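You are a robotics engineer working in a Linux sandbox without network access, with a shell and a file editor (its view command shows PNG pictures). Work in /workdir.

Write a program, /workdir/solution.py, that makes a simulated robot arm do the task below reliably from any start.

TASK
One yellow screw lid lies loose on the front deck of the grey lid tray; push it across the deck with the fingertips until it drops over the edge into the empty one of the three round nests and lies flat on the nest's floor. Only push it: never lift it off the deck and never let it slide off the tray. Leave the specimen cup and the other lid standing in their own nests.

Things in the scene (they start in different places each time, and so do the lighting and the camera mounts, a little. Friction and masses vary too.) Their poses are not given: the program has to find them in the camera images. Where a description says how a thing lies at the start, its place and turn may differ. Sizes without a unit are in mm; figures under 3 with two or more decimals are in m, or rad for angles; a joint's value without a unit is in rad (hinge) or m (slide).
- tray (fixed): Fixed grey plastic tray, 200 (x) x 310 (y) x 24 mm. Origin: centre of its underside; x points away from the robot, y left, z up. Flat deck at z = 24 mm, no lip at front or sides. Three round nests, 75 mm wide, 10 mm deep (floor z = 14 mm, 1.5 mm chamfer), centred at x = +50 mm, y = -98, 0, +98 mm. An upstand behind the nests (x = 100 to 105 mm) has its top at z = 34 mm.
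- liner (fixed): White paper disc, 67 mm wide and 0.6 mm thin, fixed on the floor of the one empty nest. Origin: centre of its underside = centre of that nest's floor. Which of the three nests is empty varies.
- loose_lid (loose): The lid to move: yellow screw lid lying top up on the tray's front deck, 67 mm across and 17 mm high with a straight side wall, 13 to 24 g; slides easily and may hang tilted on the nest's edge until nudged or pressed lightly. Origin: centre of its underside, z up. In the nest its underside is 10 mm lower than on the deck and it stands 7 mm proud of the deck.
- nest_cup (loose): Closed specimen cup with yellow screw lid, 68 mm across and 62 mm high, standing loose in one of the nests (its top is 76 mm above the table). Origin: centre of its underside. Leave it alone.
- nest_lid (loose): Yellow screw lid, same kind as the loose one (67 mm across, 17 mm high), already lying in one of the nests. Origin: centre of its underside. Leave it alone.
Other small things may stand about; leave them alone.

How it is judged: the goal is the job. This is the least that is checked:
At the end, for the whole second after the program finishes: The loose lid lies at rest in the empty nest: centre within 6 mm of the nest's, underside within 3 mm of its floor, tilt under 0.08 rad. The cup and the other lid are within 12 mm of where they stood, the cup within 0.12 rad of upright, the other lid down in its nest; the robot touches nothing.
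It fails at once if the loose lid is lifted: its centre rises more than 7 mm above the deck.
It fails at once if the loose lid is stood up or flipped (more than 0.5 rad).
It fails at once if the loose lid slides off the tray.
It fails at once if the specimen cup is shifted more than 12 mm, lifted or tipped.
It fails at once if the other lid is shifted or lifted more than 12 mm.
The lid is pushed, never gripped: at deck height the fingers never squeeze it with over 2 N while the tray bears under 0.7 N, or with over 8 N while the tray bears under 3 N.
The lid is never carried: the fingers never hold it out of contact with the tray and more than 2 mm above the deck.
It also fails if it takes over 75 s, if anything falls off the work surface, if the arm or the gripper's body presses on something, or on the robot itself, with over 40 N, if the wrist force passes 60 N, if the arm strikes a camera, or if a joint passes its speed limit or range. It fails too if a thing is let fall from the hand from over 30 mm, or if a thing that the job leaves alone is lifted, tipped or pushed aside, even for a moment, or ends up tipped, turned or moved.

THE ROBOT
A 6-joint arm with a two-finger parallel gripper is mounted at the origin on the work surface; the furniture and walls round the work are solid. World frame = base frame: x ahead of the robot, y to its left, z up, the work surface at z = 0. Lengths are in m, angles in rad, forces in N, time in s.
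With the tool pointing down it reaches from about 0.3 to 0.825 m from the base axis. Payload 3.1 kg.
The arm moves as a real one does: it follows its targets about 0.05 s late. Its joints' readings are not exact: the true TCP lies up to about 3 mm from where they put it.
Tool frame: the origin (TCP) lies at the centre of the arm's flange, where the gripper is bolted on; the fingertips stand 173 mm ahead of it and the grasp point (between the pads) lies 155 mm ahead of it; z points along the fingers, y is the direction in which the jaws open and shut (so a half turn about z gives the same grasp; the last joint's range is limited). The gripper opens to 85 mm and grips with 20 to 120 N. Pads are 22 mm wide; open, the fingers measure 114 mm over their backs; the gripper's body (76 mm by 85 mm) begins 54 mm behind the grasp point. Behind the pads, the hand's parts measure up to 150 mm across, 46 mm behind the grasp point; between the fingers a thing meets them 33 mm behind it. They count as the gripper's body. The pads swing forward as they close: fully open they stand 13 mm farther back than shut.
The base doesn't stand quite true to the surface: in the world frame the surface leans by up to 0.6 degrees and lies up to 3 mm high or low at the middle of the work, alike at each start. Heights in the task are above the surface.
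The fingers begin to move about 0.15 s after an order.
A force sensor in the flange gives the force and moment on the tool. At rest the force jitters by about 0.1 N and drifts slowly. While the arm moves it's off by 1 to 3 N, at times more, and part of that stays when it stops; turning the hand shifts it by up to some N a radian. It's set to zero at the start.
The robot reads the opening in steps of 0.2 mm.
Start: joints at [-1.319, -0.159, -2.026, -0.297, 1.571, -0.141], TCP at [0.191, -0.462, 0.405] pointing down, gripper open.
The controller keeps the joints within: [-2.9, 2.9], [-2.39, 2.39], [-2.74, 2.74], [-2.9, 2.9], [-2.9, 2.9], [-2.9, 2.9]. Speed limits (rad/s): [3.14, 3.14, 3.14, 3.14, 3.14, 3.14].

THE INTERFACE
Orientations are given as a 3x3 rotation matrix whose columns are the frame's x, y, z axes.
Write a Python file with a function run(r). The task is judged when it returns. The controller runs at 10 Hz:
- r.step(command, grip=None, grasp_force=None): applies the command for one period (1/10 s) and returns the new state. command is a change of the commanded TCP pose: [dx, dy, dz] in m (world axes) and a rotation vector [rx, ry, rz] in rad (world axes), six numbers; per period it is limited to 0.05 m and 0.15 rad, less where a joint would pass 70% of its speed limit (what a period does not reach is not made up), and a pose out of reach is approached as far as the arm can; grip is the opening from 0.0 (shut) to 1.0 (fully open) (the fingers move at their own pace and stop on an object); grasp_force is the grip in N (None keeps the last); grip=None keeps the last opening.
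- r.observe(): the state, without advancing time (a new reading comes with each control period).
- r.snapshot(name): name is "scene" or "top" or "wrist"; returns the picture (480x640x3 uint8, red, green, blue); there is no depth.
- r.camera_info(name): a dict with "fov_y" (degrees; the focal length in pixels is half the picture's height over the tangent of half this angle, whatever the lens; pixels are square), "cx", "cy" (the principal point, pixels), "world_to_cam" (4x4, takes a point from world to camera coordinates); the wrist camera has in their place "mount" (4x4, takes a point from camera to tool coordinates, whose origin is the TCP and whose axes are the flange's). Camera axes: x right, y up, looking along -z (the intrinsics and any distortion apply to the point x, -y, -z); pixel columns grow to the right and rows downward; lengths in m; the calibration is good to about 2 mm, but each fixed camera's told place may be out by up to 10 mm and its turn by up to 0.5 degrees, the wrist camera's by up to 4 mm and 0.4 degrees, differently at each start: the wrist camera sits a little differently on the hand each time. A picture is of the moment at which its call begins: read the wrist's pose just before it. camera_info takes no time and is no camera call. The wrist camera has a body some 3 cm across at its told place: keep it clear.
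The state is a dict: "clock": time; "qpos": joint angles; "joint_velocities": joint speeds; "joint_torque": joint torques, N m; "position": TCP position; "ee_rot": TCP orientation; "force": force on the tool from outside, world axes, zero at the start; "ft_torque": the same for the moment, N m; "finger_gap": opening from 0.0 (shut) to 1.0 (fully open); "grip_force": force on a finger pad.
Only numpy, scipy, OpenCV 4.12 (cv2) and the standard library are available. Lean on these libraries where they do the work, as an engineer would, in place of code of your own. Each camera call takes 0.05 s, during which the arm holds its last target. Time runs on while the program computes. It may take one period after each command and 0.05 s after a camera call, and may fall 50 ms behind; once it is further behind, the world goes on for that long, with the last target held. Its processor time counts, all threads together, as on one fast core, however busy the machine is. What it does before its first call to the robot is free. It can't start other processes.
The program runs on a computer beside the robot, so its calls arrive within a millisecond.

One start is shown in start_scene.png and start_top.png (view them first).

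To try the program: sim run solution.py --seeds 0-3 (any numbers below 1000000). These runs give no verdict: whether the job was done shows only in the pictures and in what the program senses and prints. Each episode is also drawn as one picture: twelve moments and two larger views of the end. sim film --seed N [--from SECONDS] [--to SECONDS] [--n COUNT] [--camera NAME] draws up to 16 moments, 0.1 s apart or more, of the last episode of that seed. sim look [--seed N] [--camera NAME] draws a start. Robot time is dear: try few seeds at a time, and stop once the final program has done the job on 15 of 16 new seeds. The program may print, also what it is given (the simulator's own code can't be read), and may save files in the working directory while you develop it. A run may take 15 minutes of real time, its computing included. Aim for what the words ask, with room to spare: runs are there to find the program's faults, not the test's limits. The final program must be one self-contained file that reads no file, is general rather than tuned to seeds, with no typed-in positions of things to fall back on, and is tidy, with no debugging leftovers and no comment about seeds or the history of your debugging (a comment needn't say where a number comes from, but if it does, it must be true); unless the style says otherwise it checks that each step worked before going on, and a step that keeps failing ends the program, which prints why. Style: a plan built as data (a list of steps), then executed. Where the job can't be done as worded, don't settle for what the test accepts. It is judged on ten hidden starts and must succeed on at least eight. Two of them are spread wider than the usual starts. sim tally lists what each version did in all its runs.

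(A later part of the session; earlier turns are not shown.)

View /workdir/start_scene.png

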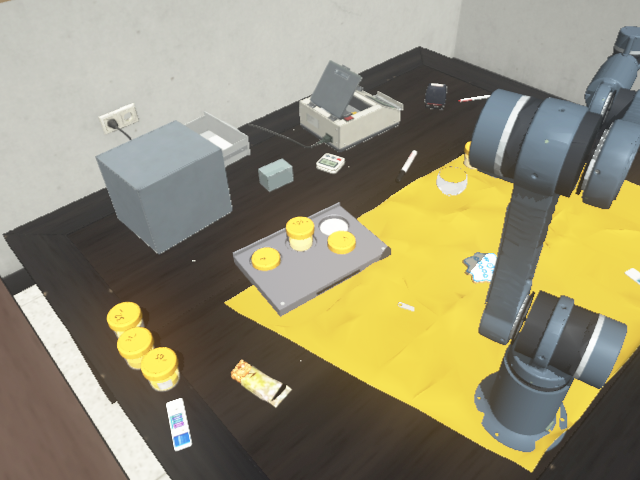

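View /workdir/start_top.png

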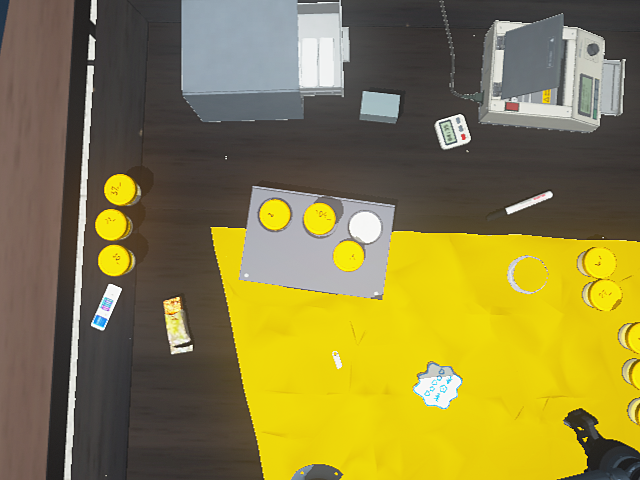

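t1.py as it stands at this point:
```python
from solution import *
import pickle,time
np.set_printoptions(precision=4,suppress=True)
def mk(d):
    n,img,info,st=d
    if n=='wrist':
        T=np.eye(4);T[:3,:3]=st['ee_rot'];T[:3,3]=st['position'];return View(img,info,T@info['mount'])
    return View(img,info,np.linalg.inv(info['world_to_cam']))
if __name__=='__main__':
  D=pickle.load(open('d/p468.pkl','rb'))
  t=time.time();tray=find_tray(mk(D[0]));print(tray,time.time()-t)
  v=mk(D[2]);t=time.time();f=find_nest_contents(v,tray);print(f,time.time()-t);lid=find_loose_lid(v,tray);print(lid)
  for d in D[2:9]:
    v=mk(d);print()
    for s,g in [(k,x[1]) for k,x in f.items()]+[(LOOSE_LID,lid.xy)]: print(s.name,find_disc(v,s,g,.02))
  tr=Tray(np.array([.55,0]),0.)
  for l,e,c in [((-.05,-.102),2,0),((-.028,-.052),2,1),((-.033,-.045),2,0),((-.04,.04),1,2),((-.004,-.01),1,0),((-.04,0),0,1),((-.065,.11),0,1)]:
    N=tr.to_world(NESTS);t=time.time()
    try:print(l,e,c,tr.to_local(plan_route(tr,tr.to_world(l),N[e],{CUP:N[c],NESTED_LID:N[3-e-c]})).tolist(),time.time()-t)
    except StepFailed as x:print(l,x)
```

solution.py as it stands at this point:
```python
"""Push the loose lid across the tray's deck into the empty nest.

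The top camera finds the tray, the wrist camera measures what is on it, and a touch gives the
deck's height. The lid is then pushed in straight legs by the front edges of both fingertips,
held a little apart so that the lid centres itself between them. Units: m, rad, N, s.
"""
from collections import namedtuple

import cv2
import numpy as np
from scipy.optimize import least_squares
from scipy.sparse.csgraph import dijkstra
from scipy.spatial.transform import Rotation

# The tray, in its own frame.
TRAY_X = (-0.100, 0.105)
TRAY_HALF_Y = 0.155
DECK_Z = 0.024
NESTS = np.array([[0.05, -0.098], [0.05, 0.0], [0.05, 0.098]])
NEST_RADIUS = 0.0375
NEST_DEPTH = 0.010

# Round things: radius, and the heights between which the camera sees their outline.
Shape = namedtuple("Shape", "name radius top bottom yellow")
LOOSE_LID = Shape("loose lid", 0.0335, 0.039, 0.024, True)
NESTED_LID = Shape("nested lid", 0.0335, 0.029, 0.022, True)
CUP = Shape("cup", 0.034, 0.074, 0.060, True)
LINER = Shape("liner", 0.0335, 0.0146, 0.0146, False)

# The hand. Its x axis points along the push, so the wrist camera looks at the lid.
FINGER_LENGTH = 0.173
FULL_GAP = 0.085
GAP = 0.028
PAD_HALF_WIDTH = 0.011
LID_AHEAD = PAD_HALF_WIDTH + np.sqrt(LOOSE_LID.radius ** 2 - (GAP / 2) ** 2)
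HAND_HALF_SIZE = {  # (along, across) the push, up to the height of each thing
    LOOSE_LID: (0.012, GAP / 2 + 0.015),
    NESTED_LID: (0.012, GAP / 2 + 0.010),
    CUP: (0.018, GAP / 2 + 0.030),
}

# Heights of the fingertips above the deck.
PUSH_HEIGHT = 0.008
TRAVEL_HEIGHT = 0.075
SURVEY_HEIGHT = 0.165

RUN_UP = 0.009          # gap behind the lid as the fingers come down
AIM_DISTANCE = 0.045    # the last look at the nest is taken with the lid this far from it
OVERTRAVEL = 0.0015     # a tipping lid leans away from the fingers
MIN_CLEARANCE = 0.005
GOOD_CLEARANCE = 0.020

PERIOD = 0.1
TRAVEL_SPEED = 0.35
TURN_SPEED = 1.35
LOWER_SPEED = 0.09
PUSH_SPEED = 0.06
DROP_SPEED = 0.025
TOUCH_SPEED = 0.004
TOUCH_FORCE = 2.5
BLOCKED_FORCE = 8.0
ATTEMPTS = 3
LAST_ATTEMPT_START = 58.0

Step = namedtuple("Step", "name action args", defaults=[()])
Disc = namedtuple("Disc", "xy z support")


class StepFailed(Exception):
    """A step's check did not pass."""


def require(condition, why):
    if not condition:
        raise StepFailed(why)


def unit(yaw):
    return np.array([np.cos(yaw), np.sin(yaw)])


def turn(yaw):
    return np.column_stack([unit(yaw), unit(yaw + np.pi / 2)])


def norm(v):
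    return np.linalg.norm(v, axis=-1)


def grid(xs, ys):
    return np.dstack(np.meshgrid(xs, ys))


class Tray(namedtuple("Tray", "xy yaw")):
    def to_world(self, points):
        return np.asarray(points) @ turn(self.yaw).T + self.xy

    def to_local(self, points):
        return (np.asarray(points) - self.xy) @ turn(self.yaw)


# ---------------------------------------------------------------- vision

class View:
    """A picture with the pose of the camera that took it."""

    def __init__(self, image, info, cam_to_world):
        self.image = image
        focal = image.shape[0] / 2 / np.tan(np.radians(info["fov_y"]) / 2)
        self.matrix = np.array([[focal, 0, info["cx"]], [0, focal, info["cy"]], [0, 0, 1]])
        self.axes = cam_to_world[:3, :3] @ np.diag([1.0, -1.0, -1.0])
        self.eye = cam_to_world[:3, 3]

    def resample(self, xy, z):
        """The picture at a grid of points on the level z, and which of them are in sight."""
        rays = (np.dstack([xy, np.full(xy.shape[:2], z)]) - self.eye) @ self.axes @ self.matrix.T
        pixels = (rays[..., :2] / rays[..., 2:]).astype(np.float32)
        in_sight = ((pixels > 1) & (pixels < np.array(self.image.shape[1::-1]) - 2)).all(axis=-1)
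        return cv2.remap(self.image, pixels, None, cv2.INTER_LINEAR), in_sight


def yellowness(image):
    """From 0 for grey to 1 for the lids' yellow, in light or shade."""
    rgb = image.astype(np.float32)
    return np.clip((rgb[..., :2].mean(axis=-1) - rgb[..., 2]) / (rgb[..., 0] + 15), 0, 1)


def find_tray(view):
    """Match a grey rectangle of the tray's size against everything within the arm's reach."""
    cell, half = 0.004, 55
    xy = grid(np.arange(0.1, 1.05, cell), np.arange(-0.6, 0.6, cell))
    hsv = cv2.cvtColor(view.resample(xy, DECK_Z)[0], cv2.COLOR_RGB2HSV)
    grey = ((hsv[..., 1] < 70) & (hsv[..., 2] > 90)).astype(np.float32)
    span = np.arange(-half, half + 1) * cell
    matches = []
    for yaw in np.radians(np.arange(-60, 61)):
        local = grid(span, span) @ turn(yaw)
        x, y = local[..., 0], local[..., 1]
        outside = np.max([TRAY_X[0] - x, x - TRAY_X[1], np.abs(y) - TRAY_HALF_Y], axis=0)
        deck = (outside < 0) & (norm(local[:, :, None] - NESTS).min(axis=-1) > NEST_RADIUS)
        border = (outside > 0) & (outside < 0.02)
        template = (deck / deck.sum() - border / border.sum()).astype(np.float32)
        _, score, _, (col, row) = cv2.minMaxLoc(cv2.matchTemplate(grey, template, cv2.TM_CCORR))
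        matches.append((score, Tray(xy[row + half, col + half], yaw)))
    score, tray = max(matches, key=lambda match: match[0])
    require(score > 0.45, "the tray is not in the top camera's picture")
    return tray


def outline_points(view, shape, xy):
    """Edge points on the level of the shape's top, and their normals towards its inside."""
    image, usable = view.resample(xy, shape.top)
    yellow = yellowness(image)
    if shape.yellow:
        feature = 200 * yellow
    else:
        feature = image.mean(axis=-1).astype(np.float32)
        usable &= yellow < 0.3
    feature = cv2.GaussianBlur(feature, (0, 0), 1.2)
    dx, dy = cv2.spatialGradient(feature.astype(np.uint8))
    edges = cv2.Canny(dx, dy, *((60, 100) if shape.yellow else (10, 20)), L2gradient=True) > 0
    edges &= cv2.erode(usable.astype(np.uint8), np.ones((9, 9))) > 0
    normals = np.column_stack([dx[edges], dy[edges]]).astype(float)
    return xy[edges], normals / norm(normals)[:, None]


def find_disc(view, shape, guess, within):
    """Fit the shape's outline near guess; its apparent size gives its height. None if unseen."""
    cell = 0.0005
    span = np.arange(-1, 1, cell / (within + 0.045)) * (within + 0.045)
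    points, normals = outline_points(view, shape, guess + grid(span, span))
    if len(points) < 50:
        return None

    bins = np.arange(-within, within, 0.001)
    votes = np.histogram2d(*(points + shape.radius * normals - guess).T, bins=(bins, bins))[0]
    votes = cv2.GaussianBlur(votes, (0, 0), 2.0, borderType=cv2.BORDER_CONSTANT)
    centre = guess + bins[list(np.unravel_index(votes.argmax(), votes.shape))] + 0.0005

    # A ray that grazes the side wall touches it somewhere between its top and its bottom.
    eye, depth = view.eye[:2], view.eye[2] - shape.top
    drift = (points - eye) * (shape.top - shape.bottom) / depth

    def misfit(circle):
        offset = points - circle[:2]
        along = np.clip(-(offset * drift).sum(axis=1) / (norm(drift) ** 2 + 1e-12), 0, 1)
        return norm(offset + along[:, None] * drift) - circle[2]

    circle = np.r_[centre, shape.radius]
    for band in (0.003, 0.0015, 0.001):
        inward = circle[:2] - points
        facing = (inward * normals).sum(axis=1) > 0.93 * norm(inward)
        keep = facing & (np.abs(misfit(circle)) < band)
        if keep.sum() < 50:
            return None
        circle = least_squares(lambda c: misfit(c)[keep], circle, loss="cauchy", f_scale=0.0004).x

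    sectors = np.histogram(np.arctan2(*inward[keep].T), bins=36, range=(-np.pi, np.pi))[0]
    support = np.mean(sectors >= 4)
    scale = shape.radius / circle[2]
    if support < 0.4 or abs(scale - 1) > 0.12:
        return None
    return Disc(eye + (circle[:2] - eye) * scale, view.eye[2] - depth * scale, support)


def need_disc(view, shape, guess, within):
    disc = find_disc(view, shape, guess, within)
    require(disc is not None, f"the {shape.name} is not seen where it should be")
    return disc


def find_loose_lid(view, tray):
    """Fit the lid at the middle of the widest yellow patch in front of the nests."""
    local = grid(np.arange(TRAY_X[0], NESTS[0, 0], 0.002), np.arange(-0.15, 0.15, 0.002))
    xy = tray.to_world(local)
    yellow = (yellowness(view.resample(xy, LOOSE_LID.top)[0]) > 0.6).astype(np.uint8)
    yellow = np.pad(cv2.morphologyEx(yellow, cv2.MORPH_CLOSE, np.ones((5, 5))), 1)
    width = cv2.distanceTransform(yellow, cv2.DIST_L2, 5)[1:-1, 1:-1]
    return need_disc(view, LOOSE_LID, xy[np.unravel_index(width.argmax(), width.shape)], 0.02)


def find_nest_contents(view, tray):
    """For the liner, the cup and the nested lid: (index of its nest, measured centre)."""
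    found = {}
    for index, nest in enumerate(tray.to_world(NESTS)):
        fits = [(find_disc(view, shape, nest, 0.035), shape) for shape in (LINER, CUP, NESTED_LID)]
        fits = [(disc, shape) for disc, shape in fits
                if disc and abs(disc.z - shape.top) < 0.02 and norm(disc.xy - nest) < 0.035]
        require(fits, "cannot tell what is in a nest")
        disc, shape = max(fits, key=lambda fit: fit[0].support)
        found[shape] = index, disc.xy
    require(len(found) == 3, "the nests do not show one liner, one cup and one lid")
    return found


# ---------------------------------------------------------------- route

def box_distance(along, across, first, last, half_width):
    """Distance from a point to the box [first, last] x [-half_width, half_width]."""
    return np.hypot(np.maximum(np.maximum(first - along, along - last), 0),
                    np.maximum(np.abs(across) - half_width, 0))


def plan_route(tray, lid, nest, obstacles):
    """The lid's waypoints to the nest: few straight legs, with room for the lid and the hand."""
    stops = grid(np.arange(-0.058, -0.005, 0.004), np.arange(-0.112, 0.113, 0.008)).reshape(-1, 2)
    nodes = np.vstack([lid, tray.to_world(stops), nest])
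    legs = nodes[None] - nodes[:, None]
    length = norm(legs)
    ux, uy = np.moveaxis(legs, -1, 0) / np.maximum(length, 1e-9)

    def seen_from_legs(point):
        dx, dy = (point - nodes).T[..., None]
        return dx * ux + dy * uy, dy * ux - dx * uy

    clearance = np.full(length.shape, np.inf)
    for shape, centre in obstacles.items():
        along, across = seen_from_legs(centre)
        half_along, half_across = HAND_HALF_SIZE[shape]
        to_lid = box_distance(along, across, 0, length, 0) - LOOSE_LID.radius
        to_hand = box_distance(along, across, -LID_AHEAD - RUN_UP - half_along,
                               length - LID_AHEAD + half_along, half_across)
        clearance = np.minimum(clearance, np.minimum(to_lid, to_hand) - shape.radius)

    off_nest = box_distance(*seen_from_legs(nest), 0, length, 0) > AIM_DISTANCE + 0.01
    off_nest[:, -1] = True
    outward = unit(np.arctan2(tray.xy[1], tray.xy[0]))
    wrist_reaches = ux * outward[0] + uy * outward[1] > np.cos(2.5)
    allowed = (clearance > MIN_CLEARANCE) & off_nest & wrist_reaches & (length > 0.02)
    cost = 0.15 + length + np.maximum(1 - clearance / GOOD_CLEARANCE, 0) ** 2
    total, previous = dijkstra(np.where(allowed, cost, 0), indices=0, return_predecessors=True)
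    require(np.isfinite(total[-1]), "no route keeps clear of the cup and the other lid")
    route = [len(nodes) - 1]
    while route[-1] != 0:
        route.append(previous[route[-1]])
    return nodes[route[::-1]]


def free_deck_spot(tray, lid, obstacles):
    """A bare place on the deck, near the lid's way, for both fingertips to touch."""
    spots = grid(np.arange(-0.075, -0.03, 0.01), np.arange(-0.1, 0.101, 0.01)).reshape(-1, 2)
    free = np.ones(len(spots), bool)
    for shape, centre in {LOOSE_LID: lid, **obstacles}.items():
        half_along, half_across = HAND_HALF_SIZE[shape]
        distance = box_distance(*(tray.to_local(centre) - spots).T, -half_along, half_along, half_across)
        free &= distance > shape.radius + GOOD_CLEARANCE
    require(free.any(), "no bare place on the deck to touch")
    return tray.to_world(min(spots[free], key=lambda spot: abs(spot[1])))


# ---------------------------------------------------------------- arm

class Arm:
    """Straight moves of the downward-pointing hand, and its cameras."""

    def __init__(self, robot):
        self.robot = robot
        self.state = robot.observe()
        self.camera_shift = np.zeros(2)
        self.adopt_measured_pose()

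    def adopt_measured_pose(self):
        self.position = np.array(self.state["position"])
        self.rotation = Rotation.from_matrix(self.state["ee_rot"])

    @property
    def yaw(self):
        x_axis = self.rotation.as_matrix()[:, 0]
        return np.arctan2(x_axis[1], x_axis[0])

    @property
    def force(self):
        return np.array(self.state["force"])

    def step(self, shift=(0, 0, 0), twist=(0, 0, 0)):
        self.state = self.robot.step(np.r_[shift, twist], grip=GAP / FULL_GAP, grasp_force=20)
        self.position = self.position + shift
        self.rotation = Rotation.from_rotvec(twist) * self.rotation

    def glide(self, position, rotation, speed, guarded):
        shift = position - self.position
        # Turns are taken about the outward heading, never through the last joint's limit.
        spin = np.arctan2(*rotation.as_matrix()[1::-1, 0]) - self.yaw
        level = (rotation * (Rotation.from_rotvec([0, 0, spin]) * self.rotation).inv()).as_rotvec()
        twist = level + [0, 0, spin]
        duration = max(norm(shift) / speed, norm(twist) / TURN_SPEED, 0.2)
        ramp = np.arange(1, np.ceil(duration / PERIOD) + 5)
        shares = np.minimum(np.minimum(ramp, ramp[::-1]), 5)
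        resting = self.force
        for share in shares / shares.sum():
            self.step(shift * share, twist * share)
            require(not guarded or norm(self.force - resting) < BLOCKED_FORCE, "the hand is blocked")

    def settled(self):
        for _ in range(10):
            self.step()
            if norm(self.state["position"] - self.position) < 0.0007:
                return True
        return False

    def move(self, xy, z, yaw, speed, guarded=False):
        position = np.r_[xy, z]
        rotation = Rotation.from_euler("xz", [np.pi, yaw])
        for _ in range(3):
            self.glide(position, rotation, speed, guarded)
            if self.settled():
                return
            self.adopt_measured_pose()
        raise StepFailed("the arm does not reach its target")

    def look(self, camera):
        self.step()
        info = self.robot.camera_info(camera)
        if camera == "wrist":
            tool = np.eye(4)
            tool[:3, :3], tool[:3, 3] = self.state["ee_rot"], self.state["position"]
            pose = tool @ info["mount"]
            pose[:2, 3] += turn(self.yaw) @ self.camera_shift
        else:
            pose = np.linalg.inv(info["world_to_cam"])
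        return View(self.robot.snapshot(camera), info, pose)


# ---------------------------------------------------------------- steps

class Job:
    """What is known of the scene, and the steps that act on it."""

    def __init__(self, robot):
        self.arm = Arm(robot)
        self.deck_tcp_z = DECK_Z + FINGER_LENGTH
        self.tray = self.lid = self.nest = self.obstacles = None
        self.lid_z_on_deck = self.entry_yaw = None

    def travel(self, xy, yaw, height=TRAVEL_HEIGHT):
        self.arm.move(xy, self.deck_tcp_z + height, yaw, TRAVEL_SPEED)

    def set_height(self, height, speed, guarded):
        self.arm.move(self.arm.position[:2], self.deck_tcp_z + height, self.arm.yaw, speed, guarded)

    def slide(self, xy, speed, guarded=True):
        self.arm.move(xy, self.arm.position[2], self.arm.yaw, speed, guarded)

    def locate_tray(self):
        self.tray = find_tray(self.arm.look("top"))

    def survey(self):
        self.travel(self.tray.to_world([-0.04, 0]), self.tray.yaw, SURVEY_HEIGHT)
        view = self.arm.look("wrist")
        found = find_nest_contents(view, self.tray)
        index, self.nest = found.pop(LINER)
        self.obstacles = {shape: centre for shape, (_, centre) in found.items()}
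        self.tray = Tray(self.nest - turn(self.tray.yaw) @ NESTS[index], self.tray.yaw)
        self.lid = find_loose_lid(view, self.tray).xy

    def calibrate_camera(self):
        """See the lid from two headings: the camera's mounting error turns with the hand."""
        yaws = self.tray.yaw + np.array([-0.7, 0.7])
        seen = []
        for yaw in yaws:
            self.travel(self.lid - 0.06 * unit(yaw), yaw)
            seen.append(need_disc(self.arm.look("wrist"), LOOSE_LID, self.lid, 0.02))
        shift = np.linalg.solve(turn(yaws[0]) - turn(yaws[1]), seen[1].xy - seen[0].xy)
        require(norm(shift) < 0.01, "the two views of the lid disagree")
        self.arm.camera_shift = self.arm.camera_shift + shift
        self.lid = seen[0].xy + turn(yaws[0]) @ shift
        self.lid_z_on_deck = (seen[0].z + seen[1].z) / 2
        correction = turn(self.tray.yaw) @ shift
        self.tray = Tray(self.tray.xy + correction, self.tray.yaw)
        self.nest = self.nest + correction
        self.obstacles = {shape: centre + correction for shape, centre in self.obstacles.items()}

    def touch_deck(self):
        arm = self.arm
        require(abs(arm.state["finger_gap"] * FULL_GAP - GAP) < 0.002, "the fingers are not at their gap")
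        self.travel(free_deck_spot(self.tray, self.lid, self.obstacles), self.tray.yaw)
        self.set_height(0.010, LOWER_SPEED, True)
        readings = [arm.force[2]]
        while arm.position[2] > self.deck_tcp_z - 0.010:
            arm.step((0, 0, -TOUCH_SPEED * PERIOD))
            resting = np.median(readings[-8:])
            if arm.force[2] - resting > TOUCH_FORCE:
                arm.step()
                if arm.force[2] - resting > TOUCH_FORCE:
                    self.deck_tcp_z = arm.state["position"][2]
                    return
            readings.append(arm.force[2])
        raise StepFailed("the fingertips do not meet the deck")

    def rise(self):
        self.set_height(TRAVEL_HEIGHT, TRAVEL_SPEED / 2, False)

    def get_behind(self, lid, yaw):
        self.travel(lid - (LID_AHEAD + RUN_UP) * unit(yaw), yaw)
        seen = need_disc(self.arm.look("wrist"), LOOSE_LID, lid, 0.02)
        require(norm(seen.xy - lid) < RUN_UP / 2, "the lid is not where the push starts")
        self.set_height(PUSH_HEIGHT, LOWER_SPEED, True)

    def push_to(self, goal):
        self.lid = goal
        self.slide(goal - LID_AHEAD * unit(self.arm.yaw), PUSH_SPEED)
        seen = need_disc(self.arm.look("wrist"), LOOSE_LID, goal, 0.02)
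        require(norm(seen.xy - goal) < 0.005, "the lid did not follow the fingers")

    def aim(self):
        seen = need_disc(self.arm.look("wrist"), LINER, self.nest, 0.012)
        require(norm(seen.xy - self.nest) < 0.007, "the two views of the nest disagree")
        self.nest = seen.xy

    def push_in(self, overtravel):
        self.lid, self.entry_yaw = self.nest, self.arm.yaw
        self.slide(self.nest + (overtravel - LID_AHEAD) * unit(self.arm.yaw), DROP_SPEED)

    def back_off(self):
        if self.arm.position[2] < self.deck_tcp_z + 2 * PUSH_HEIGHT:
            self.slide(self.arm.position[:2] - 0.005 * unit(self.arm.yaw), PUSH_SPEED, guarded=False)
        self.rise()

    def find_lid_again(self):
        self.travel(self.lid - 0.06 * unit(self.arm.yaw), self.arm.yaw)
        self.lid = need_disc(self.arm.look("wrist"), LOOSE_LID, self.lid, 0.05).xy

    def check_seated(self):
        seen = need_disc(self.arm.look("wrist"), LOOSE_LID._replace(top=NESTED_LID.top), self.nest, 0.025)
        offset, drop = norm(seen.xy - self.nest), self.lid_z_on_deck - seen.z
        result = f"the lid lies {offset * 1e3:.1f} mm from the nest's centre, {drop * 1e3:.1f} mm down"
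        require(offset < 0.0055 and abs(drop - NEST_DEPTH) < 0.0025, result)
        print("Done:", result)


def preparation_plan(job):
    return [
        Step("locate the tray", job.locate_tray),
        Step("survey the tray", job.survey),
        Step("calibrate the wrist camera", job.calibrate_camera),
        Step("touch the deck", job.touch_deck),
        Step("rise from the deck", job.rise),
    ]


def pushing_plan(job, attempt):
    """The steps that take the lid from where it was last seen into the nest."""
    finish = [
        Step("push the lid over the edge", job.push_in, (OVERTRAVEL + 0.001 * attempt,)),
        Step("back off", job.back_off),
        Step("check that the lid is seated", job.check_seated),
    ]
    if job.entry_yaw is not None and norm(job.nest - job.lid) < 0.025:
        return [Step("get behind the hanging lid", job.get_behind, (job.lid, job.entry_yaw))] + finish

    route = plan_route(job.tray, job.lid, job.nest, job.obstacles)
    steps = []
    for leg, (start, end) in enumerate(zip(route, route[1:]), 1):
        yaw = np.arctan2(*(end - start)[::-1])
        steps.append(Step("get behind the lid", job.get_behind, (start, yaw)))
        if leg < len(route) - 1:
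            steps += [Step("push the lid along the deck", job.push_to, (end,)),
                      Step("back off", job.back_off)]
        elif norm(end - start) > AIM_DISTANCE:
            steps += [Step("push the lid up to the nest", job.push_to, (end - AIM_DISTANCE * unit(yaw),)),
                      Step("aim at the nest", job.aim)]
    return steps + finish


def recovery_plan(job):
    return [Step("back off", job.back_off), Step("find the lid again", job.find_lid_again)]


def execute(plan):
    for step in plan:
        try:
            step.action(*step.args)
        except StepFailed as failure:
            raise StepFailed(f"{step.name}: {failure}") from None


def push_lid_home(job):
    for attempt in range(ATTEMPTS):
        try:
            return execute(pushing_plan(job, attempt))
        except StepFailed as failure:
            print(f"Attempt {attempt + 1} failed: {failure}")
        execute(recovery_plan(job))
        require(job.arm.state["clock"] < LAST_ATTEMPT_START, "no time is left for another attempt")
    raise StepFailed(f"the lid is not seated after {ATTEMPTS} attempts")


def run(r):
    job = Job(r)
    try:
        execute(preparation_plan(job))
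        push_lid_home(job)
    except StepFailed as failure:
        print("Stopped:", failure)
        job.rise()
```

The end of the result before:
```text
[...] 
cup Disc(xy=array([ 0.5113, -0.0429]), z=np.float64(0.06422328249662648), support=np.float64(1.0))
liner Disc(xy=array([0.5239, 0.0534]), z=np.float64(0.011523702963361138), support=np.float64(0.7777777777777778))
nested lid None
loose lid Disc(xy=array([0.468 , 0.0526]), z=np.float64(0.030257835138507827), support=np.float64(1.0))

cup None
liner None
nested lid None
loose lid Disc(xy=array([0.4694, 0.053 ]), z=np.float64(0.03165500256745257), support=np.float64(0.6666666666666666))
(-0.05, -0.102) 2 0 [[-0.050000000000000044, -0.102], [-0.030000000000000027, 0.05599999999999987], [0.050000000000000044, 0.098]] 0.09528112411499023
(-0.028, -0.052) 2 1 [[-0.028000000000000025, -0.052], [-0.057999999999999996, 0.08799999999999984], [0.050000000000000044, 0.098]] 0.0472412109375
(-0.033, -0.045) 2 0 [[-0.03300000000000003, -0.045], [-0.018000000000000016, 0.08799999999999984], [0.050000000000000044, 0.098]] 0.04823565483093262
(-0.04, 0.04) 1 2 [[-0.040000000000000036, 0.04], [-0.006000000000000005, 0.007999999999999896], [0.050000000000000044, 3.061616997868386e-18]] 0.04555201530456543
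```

```bash
cd /workdir; python3 - <<'E'
s=open('solution.py').read()
a=s.index("# Round things");b=s.index("# The hand.")
s=s[:a]+'''# Round things: full radius, radius of the rounded rim that forms the outline seen from above,
# and the heights between which that outline can lie.
Shape = namedtuple("Shape", "name radius rim top bottom yellow")
LOOSE_LID = Shape("loose lid", 0.0335, 0.0326, 0.037, 0.024, True)
NESTED_LID = Shape("nested lid", 0.0335, 0.0326, 0.027, 0.016, True)
CUP = Shape("cup", 0.034, 0.033, 0.072, 0.059, True)
LINER = Shape("liner", 0.0335, 0.0335, 0.0146, 0.0146, False)

'''+s[b:]
s=s.replace("points + shape.radius * normals","points + shape.rim * normals").replace("np.r_[centre, shape.radius]","np.r_[centre, shape.rim]").replace("shape.radius / circle[2]","shape.rim / circle[2]")
s=s.replace("LOOSE_LID._replace(top=NESTED_LID.top)","NESTED_LID._replace(name=LOOSE_LID.name)")
open('solution.py','w').write(s)
E
python3 t1.py | head -14
cat > dbg_tail.py <<'E'

import pickle, os
np.set_printoptions(precision=4,suppress=True)
_D=[]
_look=Arm.look
def look(self,c):
    v=_look(self,c);_D.append((v.image,v.matrix,v.axes,v.eye));return v
Arm.look=look
_need=need_disc
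def need_disc(view,shape,guess,within):
    d=_need(view,shape,guess,within)
    print('      ',shape.name,'d',((d.xy-guess)*1e3).round(1),'z',round(d.z*1e3,1),'sup',round(d.support,2));return d
def execute(plan):
    for step in plan:
        job=step.action.__self__
        try: step.action(*step.args)
        except StepFailed as f: raise StepFailed(f"{step.name}: {f}") from None
        x=''
        if 'behind' in step.name: x=(job.tray.to_local(step.args[0]).round(3),round(np.degrees(step.args[1]-job.tray.yaw)))
        if 'calib' in step.name: x=(job.arm.camera_shift,{k.name:job.tray.to_local(v) for k,v in job.obstacles.items()},job.tray.xy)
        if 'touch' in step.name: x=job.deck_tcp_z
        print(round(job.arm.state['clock'],1),step.name,x)
_run=run
def run(r):
    try:_run(r)
    finally: pickle.dump(_D,open('d/r%d.pkl'%len(os.listdir('d')),'wb'))
E
cat solution.py dbg_tail.py > dbg.py; sim run dbg.py --seeds 3
```

```text
Tray(xy=array([0.468, 0.064]), yaw=np.float64(-0.13962634015954636)) 0.5961954593658447
{Shape(name='cup', radius=0.034, rim=0.033, top=0.072, bottom=0.059, yellow=True): (0, array([ 0.5108, -0.0437])), Shape(name='liner', radius=0.0335, rim=0.0335, top=0.0146, bottom=0.0146, yellow=False): (1, array([0.5231, 0.0533])), Shape(name='nested lid', radius=0.0335, rim=0.0326, top=0.027, bottom=0.016, yellow=True): (2, array([0.536 , 0.1489]))} 0.40418338775634766
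Disc(xy=array([0.4685, 0.0503]), z=np.float64(0.03672631658468972), support=np.float64(1.0))

cup Disc(xy=array([ 0.5108, -0.0437]), z=np.float64(0.06980900506720339), support=np.float64(1.0))
liner Disc(xy=array([0.523 , 0.0533]), z=np.float64(0.015705665391056), support=np.float64(0.6944444444444444))
nested lid Disc(xy=array([0.536, 0.149]), z=np.float64(0.030516047509897726), support=np.float64(1.0))
loose lid Disc(xy=array([0.4685, 0.0503]), z=np.float64(0.0367042189402253), support=np.float64(1.0))

cup Disc(xy=array([ 0.5105, -0.0429]), z=np.float64(0.07108452889421027), support=np.float64(0.8611111111111112))
liner Disc(xy=array([0.5232, 0.0536]), z=np.float64(0.013123096731208317), support=np.float64(0.75))
nested lid Disc(xy=array([0.5355, 0.1484]), z=np.float64(0.030194518727083786), support=np.float64(1.0))
loose lid Disc(xy=array([0.4683, 0.0504]), z=np.float64(0.036645078962524), support=np.float64(1.0))

seed 3: ran (33.07 s, 0.17 s of it while the program computed)
  peaks (forces smoothed over 0.04 s; joint_speed as a share of its limit): {'wrist_N': 8.72, 'joint_speed': 0.51}
  printed:
    0.1 locate the tray 
           loose lid d [ 1.1 -1.3] z 42.6 sup 1.0
    3.8 survey the tray 
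           loose lid d [-1.3  1.2] z 40.6 sup 1.0
           loose lid d [-0.9  1. ] z 40.1 sup 1.0
    7.3 calibrate the wrist camera (array([0.0002, 0.0003]), {'nested lid': array([ 0.0507, -0.    ]), 'cup': array([0.052 , 0.0989])}, array([ 0.4986, -0.0985]))
    12.9 touch the deck 0.19741988832931268
    14.3 rise from the deck 
           loose lid d [-0.1  0. ] z 40.6 sup 1.0
    17.9 get behind the lid (array([-0.042,  0.056]), -84)
           loose lid d [-0.8  0.9] z 40.6 sup 1.0
    20.6 push the lid along the deck 
    22.6 back off 
           loose lid d [-0.2  1. ] z 40.8 sup 1.0
    25.7 get behind the lid (array([-0.03 , -0.056]), -28)
           loose lid d [-1.2  0.5] z 40.2 sup 1.0
    27.3 push the lid up to the nest 
           liner d [0.3 0.1] z 15.6 sup 0.72
    27.5 aim at the nest 
    29.9 push the lid over the edge 
    31.6 back off 
           loose lid d [-1.9  1.6] z 29.9 sup 1.0
    Done: the lid lies 2.4 mm from the nest's centre, 10.5 mm down
    31.7 check that the lid is seated 
seed 3 drawn, picture: /workdir/pics/film_3_3.png
1 run
```

View /workdir/pics/film_3_3.png

```bash
cd /workdir; cat > show.py <<'E'
import pickle,sys,cv2,numpy as np
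D=pickle.load(open(sys.argv[1],'rb'));I=[d[0][...,::-1] for d in D[1:]][-12:]
while len(I)%3:I.append(I[0]*0)
cv2.imwrite('m.png',np.vstack([np.hstack(I[i:i+3]) for i in range(0,len(I),3)]))
E
python3 show.py d/r1.pkl; sim film --seed 3 --from 27.5 --to 31 --n 12 --camera wrist
```

View /workdir/m.png

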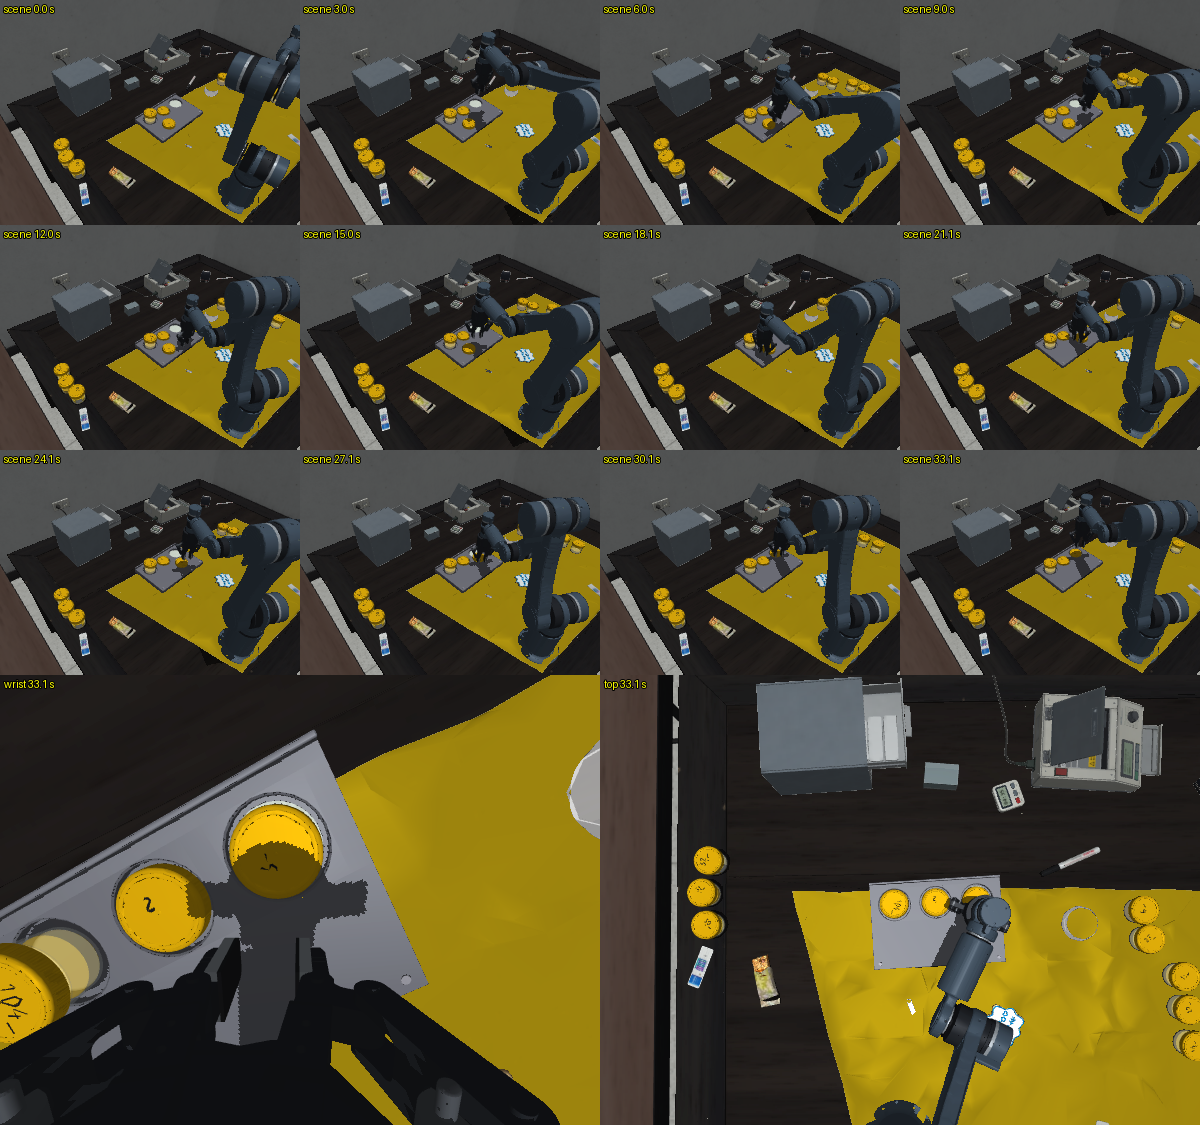

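```text
picture: /workdir/pics/part_0_3.png
```

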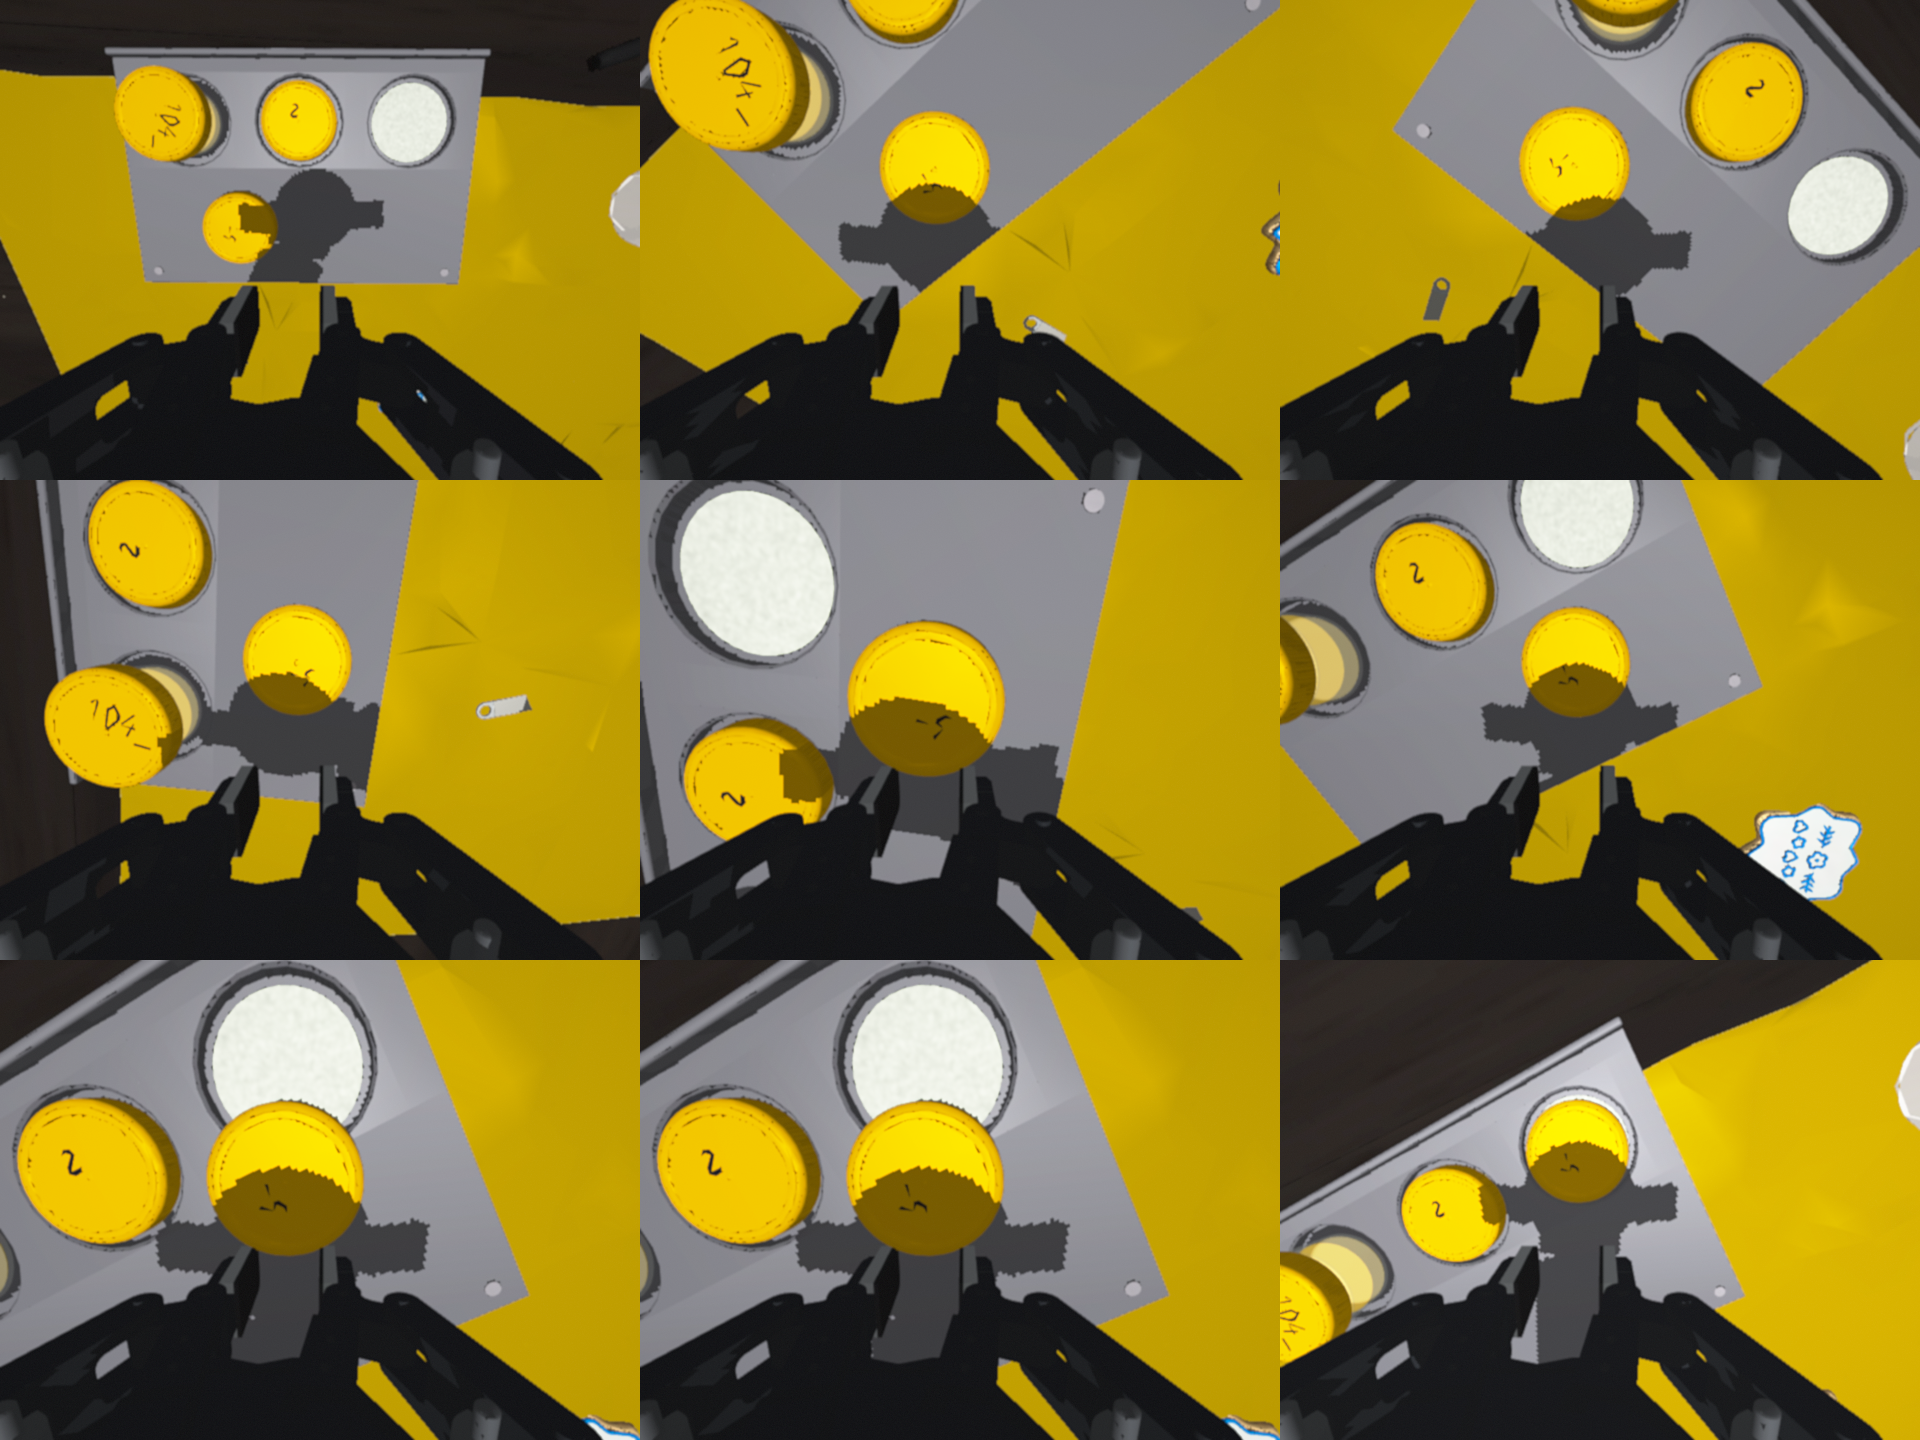

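View /workdir/pics/part_0_3.png

```bash
cd /workdir; sim run dbg.py --seeds 128; sim run dbg.py --seeds 5;  sim run dbg.py --seeds 100; sim run dbg.py --seeds 111
```

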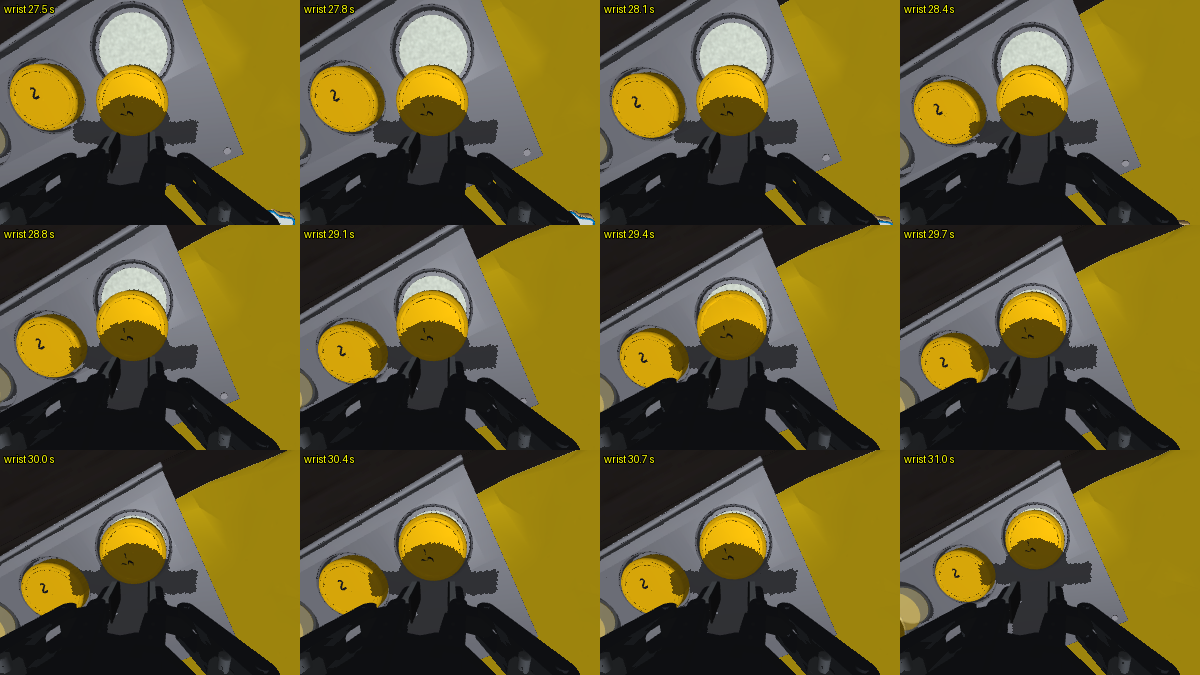

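```text
seed 128: ran (36.79 s, 0.29 s of it while the program computed)
  peaks (forces smoothed over 0.04 s; joint_speed as a share of its limit): {'wrist_N': 4.55, 'joint_speed': 0.49}
  printed:
    0.1 locate the tray 
           loose lid d [2.2 8.3] z 41.5 sup 1.0
    4.7 survey the tray 
           loose lid d [-3.9 -2.7] z 38.4 sup 1.0
           loose lid d [0.  0.7] z 38.2 sup 1.0
    8.6 calibrate the wrist camera (array([-0.0028,  0.0029]), {'nested lid': array([ 0.0473, -0.0937]), 'cup': array([0.0493, 0.0021])}, array([0.5921, 0.1097]))
    14.7 touch the deck 0.19523636976823575
    15.9 rise from the deck 
           loose lid d [-0.4  0.3] z 38.0 sup 1.0
    19.8 get behind the lid (array([-0.029, -0.047]), 101)
           loose lid d [ 0.5 -1.5] z 36.7 sup 1.0
    23.0 push the lid along the deck 
    25.3 back off 
           loose lid d [ 1.4 -2. ] z 38.0 sup 1.0
    28.9 get behind the lid (array([-0.058,  0.096]), 1)
           loose lid d [-1.5 -0.8] z 36.5 sup 1.0
    30.8 push the lid up to the nest 
           liner d [-1.   2.6] z 12.3 sup 0.72
    31.0 aim at the nest 
    33.4 push the lid over the edge 
    35.3 back off 
           loose lid d [-2.4  0.2] z 26.9 sup 1.0
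    Done: the lid lies 2.4 mm from the nest's centre, 11.4 mm down
    35.4 check that the lid is seated 
seed 128 drawn, picture: /workdir/pics/film_4_128.png
1 run
seed 5: ran (24.37 s, 0.47 s of it while the program computed)
  peaks (forces smoothed over 0.04 s; joint_speed as a share of its limit): {'wrist_N': 6.48, 'joint_speed': 0.46}
  printed:
    0.1 locate the tray 
           loose lid d [0.5 1.2] z 36.8 sup 1.0
    4.5 survey the tray 
           loose lid d [-2.4 -1.1] z 35.8 sup 1.0
           loose lid d [0.2 1.9] z 36.3 sup 1.0
    8.3 calibrate the wrist camera (array([-0.0026,  0.0017]), {'cup': array([ 0.0511, -0.0979]), 'nested lid': array([0.0494, 0.0965])}, array([0.4714, 0.0624]))
    13.9 touch the deck 0.19685973280052202
    15.2 rise from the deck 
           loose lid d [0. 0.] z 36.6 sup 1.0
    17.5 get behind the lid (array([-0.004, -0.011]), 11)
           loose lid d [-0.6  0.5] z 36.4 sup 1.0
    18.5 push the lid up to the nest 
           liner d [-0.3  0.6] z 11.7 sup 0.69
    18.7 aim at the nest 
    21.1 push the lid over the edge 
    22.9 back off 
           loose lid d [-0.8  0.7] z 26.8 sup 1.0
    Done: the lid lies 1.1 mm from the nest's centre, 9.3 mm down
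    23.0 check that the lid is seated 
seed 5 drawn, picture: /workdir/pics/film_5_5.png
1 run
seed 100: ran (35.27 s, 0.17 s of it while the program computed)
  peaks (forces smoothed over 0.04 s; joint_speed as a share of its limit): {'wrist_N': 7.34, 'joint_speed': 0.53}
  printed:
    0.1 locate the tray 
           loose lid d [ 0.6 -0. ] z 42.6 sup 1.0
    4.3 survey the tray 
           loose lid d [-0.7 -0.1] z 39.9 sup 1.0
           loose lid d [-1.1 -3.5] z 39.9 sup 1.0
    8.2 calibrate the wrist camera (array([0.0026, 0.0005]), {'cup': array([ 0.0495, -0.0968]), 'nested lid': array([ 0.0492, -0.0003])}, array([ 0.5679, -0.0244]))
    14.1 touch the deck 0.1961654449969129
    15.4 rise from the deck 
           loose lid d [-0.1  0.5] z 39.4 sup 1.0
    19.1 get behind the lid (array([-0.05 , -0.102]), 84)
           loose lid d [-0.8 -1.1] z 37.8 sup 1.0
    22.5 push the lid along the deck 
    24.6 back off 
           loose lid d [-0.1 -2. ] z 38.9 sup 1.0
    27.6 get behind the lid (array([-0.034,  0.056]), 27)
           loose lid d [-0.7 -2. ] z 37.4 sup 1.0
    29.2 push the lid up to the nest 
           liner d [-1.2  1.8] z 12.6 sup 0.72
    29.4 aim at the nest 
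    31.8 push the lid over the edge 
    33.8 back off 
           loose lid d [-3.2 -1.8] z 27.6 sup 1.0
    Done: the lid lies 3.7 mm from the nest's centre, 12.3 mm down
    33.9 check that the lid is seated 
seed 100 drawn, picture: /workdir/pics/film_6_100.png
1 run
seed 111: ran (32.26 s, 0.46 s of it while the program computed)
  peaks (forces smoothed over 0.04 s; joint_speed as a share of its limit): {'wrist_N': 9.69, 'joint_speed': 0.51}
  printed:
    0.1 locate the tray 
           loose lid d [1.6 0.3] z 42.9 sup 1.0
    4.3 survey the tray 
           loose lid d [-2.5  0.2] z 39.2 sup 1.0
           loose lid d [-1.4 -1. ] z 38.4 sup 1.0
    8.1 calibrate the wrist camera (array([0.001 , 0.0008]), {'cup': array([ 0.049 , -0.0966]), 'nested lid': array([0.0501, 0.0943])}, array([ 0.6406, -0.0774]))
    14.2 touch the deck 0.1955943976967301
    15.7 rise from the deck 
           loose lid d [0.1 0.2] z 38.7 sup 1.0
    18.7 get behind the lid (array([-0.039, -0.044]), 54)
           loose lid d [ 1.3 -2.4] z 37.6 sup 1.0
    20.4 push the lid along the deck 
    22.4 back off 
           loose lid d [ 1.4 -2.9] z 38.2 sup 1.0
    25.4 get behind the lid (array([-0.006, -0.   ]), 0)
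           loose lid d [-0.6 -0.8] z 37.6 sup 1.0
    26.4 push the lid up to the nest 
           liner d [-1.2  0.8] z 12.6 sup 0.69
    26.6 aim at the nest 
    29.0 push the lid over the edge 
    30.8 back off 
           loose lid d [-0.9 -1.2] z 28.6 sup 1.0
    Done: the lid lies 1.5 mm from the nest's centre, 10.2 mm down
    30.9 check that the lid is seated 
seed 111 drawn, picture: /workdir/pics/film_7_111.png
1 run
```

```bash
cd /workdir; python3 - <<'E'
s=open('solution.py').read()
def rep(a,b):
    global s
    assert s.count(a)==1,a
    s=s.replace(a,b)
rep("from collections import namedtuple\n","from collections import namedtuple\nfrom itertools import cycle\n")
rep('"name action args", defaults=[()])','"name action args tries", defaults=[(), 1])')
rep("SURVEY_HEIGHT = 0.165\n","SURVEY_HEIGHT = 0.165\nSURVEY_SPOTS = [(-0.04, 0.0), (-0.02, 0.04), (-0.02, -0.04)]  # in the tray's frame\n")
rep("OVERTRAVEL = 0.0015     # a tipping lid leans away from the fingers\n","OVERTRAVEL = 0.0015     # a tipping lid leans away from the fingers\nTIPPING_DISTANCE = 0.025  # nearer to the nest's centre the lid may hang on its edge\n")
rep("np.cos(2.5)","np.cos(2.3)")
rep("        self.lid_z_on_deck = self.entry_yaw = None\n","        self.lid_z_on_deck = self.lid_from_tcp = None\n        self.entry_yaw = None\n        self.survey_spots = cycle(SURVEY_SPOTS)\n")
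rep("self.tray.to_world([-0.04, 0])","self.tray.to_world(next(self.survey_spots))")
rep("        self.lid_z_on_deck = (seen[0].z + seen[1].z) / 2\n","        self.lid_z_on_deck = seen[0].z\n")
rep("""        self.travel(free_deck_spot(""","""        self.rise()
        self.travel(free_deck_spot(""")
a=s.index("    def get_behind");b=s.index("    def aim")
s=s[:a]+'''    def get_behind(self, lid, yaw):
        behind = (LID_AHEAD + RUN_UP) * unit(yaw)
        self.travel(lid - behind, yaw)
        seen = need_disc(self.arm.look("wrist"), LOOSE_LID, lid, 0.02)
        require(norm(seen.xy - lid) < 0.007, "the lid is not where the push starts")
        if norm(seen.xy - self.nest) > TIPPING_DISTANCE:
            self.lid_z_on_deck = seen.z
        self.lid_from_tcp = LID_AHEAD * unit(yaw)
        self.travel(seen.xy - behind, yaw)
        self.set_height(PUSH_HEIGHT, LOWER_SPEED, guarded=True)

    def push_to(self, goal):
        self.lid = goal
        self.slide(goal - self.lid_from_tcp, PUSH_SPEED)
        seen = need_disc(self.arm.look("wrist"), LOOSE_LID, goal, 0.02)
        require(norm(seen.xy - goal) < 0.006, "the lid did not follow the fingers")
        self.lid_from_tcp = seen.xy - self.arm.state["position"][:2]

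'''+s[b:]
rep("self.nest + (overtravel - LID_AHEAD) * unit(self.arm.yaw)","self.nest + overtravel * unit(self.arm.yaw) - self.lid_from_tcp")
rep("abs(drop - NEST_DEPTH) < 0.0025","drop > 0.8 * NEST_DEPTH")
rep("job.lid) < 0.025","job.lid) < TIPPING_DISTANCE")
rep("0.010, LOWER_SPEED, True)","0.010, LOWER_SPEED, guarded=True)")
rep("TRAVEL_SPEED / 2, False)","TRAVEL_SPEED / 2, guarded=False)")
for n in("job.locate_tray","job.survey","job.calibrate_camera"): rep(n+"),",n+", tries=3),")
rep("job.touch_deck),","job.touch_deck, tries=2),")
rep("job.check_seated),","job.check_seated, tries=2),")
rep("job.aim)]","job.aim, tries=2)]")
rep("job.find_lid_again)]","job.find_lid_again, tries=2)]")
rep('''        try:
            step.action(*step.args)
        except StepFailed as failure:
            raise StepFailed(f"{step.name}: {failure}") from None
''','''        for tries_left in reversed(range(step.tries)):
            try:
                step.action(*step.args)
                break
            except StepFailed as failure:
                require(tries_left, f"{step.name}: {failure}")
                print(f"Trying again to {step.name}: {failure}")
''')
rep("""        # Turns are taken about the outward heading, never through the last joint's limit.
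""","""        # The heading never turns through half a turn, where the last joint's range ends.
""")
open('solution.py','w').write(s)
t=open('dbg_tail.py').read()
t=t.replace("def execute(plan):","_ex=execute\ndef execute(plan):").replace('''        try: step.action(*step.args)
        except StepFailed as f: raise StepFailed(f"{step.name}: {f}") from None
''',"        _ex([step])\n")
t+='''
_glide=Arm.glide;_step=Arm.step;_F=[]
def step(s,*a): _step(s,*a);_F.append(s.force)
def glide(s,p,r,v,g):
    f=s.force;_F.clear();_glide(s,p,r,v,g)
    m=max(norm(x-f) for x in _F)
    if g and m>3: print('       guard',round(m,1))
Arm.step=step;Arm.glide=glide
'''
open('dbg_tail.py','w').write(t)
E
cat solution.py dbg_tail.py > dbg.py
sed 's/(OVERTRAVEL + 0.001 \* attempt,)/(OVERTRAVEL + 0.001 * attempt - (0.0085 if attempt==0 else 0),)/' dbg.py > dbg_short.py; sim run dbg_short.py --seeds 20-21
```

```text
seed 20: ran (41.88 s, 0.28 s of it while the program computed)
  peaks (forces smoothed over 0.04 s; joint_speed as a share of its limit): {'wrist_N': 10.03, 'joint_speed': 0.5}
  printed:
    0.1 locate the tray 
           loose lid d [2.4 0.2] z 45.6 sup 1.0
    4.1 survey the tray 
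           loose lid d [-1.8 -0.8] z 41.1 sup 1.0
           loose lid d [-1.2 -1.1] z 40.7 sup 1.0
    7.8 calibrate the wrist camera (array([0.0002, 0.0004]), {'cup': array([ 0.0497, -0.097 ]), 'nested lid': array([0.0498, 0.0934])}, array([ 0.5712, -0.0964]))
    14.4 touch the deck 0.19632973466488854
    15.7 rise from the deck 
           loose lid d [0.1 0.2] z 40.8 sup 1.0
    19.6 get behind the lid (array([-0.045, -0.049]), 49)
           loose lid d [-0.9 -1.2] z 39.7 sup 1.0
    21.3 push the lid along the deck 
    23.2 back off 
           loose lid d [-1. -2.] z 40.4 sup 1.0
    26.8 get behind the lid (array([-0.01 , -0.008]), 8)
           loose lid d [-1.1 -0.5] z 39.6 sup 1.0
    27.9 push the lid up to the nest 
           liner d [0.3 0.4] z 14.1 sup 0.72
    28.1 aim at the nest 
    30.2 push the lid over the edge 
    31.9 back off 
           loose lid d [-7.5 -1.2] z 36.4 sup 1.0
    Trying again to check that the lid is seated: the lid lies 7.6 mm from the nest's centre, 4.1 mm down
           loose lid d [-7.5 -1.2] z 36.4 sup 1.0
    Attempt 1 failed: check that the lid is seated: the lid lies 7.6 mm from the nest's centre, 4.1 mm down
    32.9 back off 
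           loose lid d [-7.7 -1.3] z 36.1 sup 1.0
    33.7 find the lid again 
           loose lid d [0. 0.] z 36.1 sup 1.0
    37.4 get behind the hanging lid (array([ 0.043, -0.001]), 8)
    38.7 push the lid over the edge 
    40.4 back off 
           loose lid d [-2.7 -0.2] z 30.4 sup 1.0
    Done: the lid lies 2.7 mm from the nest's centre, 10.0 mm down
    40.5 check that the lid is seated 
seed 21: ran (33.41 s, 0.21 s of it while the program computed)
  peaks (forces smoothed over 0.04 s; joint_speed as a share of its limit): {'wrist_N': 7.28, 'joint_speed': 0.52}
  printed:
    0.1 locate the tray 
           loose lid d [ 0.4 -0.2] z 40.6 sup 1.0
    4.2 survey the tray 
           loose lid d [-1.7  1.5] z 39.6 sup 1.0
           loose lid d [-0.4  2.5] z 39.5 sup 1.0
    7.8 calibrate the wrist camera (array([-0.001 ,  0.0009]), {'cup': array([ 0.0499, -0.0971]), 'nested lid': array([0.0504, 0.0965])}, array([ 0.4696, -0.0379]))
    13.9 touch the deck 0.1973002781441625
    15.3 rise from the deck 
           loose lid d [-0.1 -0.1] z 39.6 sup 1.0
    19.0 get behind the lid (array([-0.045,  0.083]), -57)
           loose lid d [-0.2  0.9] z 39.1 sup 1.0
    21.0 push the lid along the deck 
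    23.0 back off 
           loose lid d [-0.  1.] z 39.3 sup 1.0
    26.7 get behind the lid (array([-0.006,  0.024]), -23)
           loose lid d [-1.3  1.6] z 39.1 sup 1.0
    27.8 push the lid up to the nest 
           liner d [-0.2  1.1] z 15.6 sup 0.72
    27.9 aim at the nest 
    30.1 push the lid over the edge 
    32.0 back off 
           loose lid d [-1.8  1.8] z 29.2 sup 1.0
    Done: the lid lies 2.6 mm from the nest's centre, 10.1 mm down
    32.1 check that the lid is seated 
seed 20 drawn, picture: /workdir/pics/film_9_20.png
seed 21 drawn, picture: /workdir/pics/film_9_21.png
2 run
```

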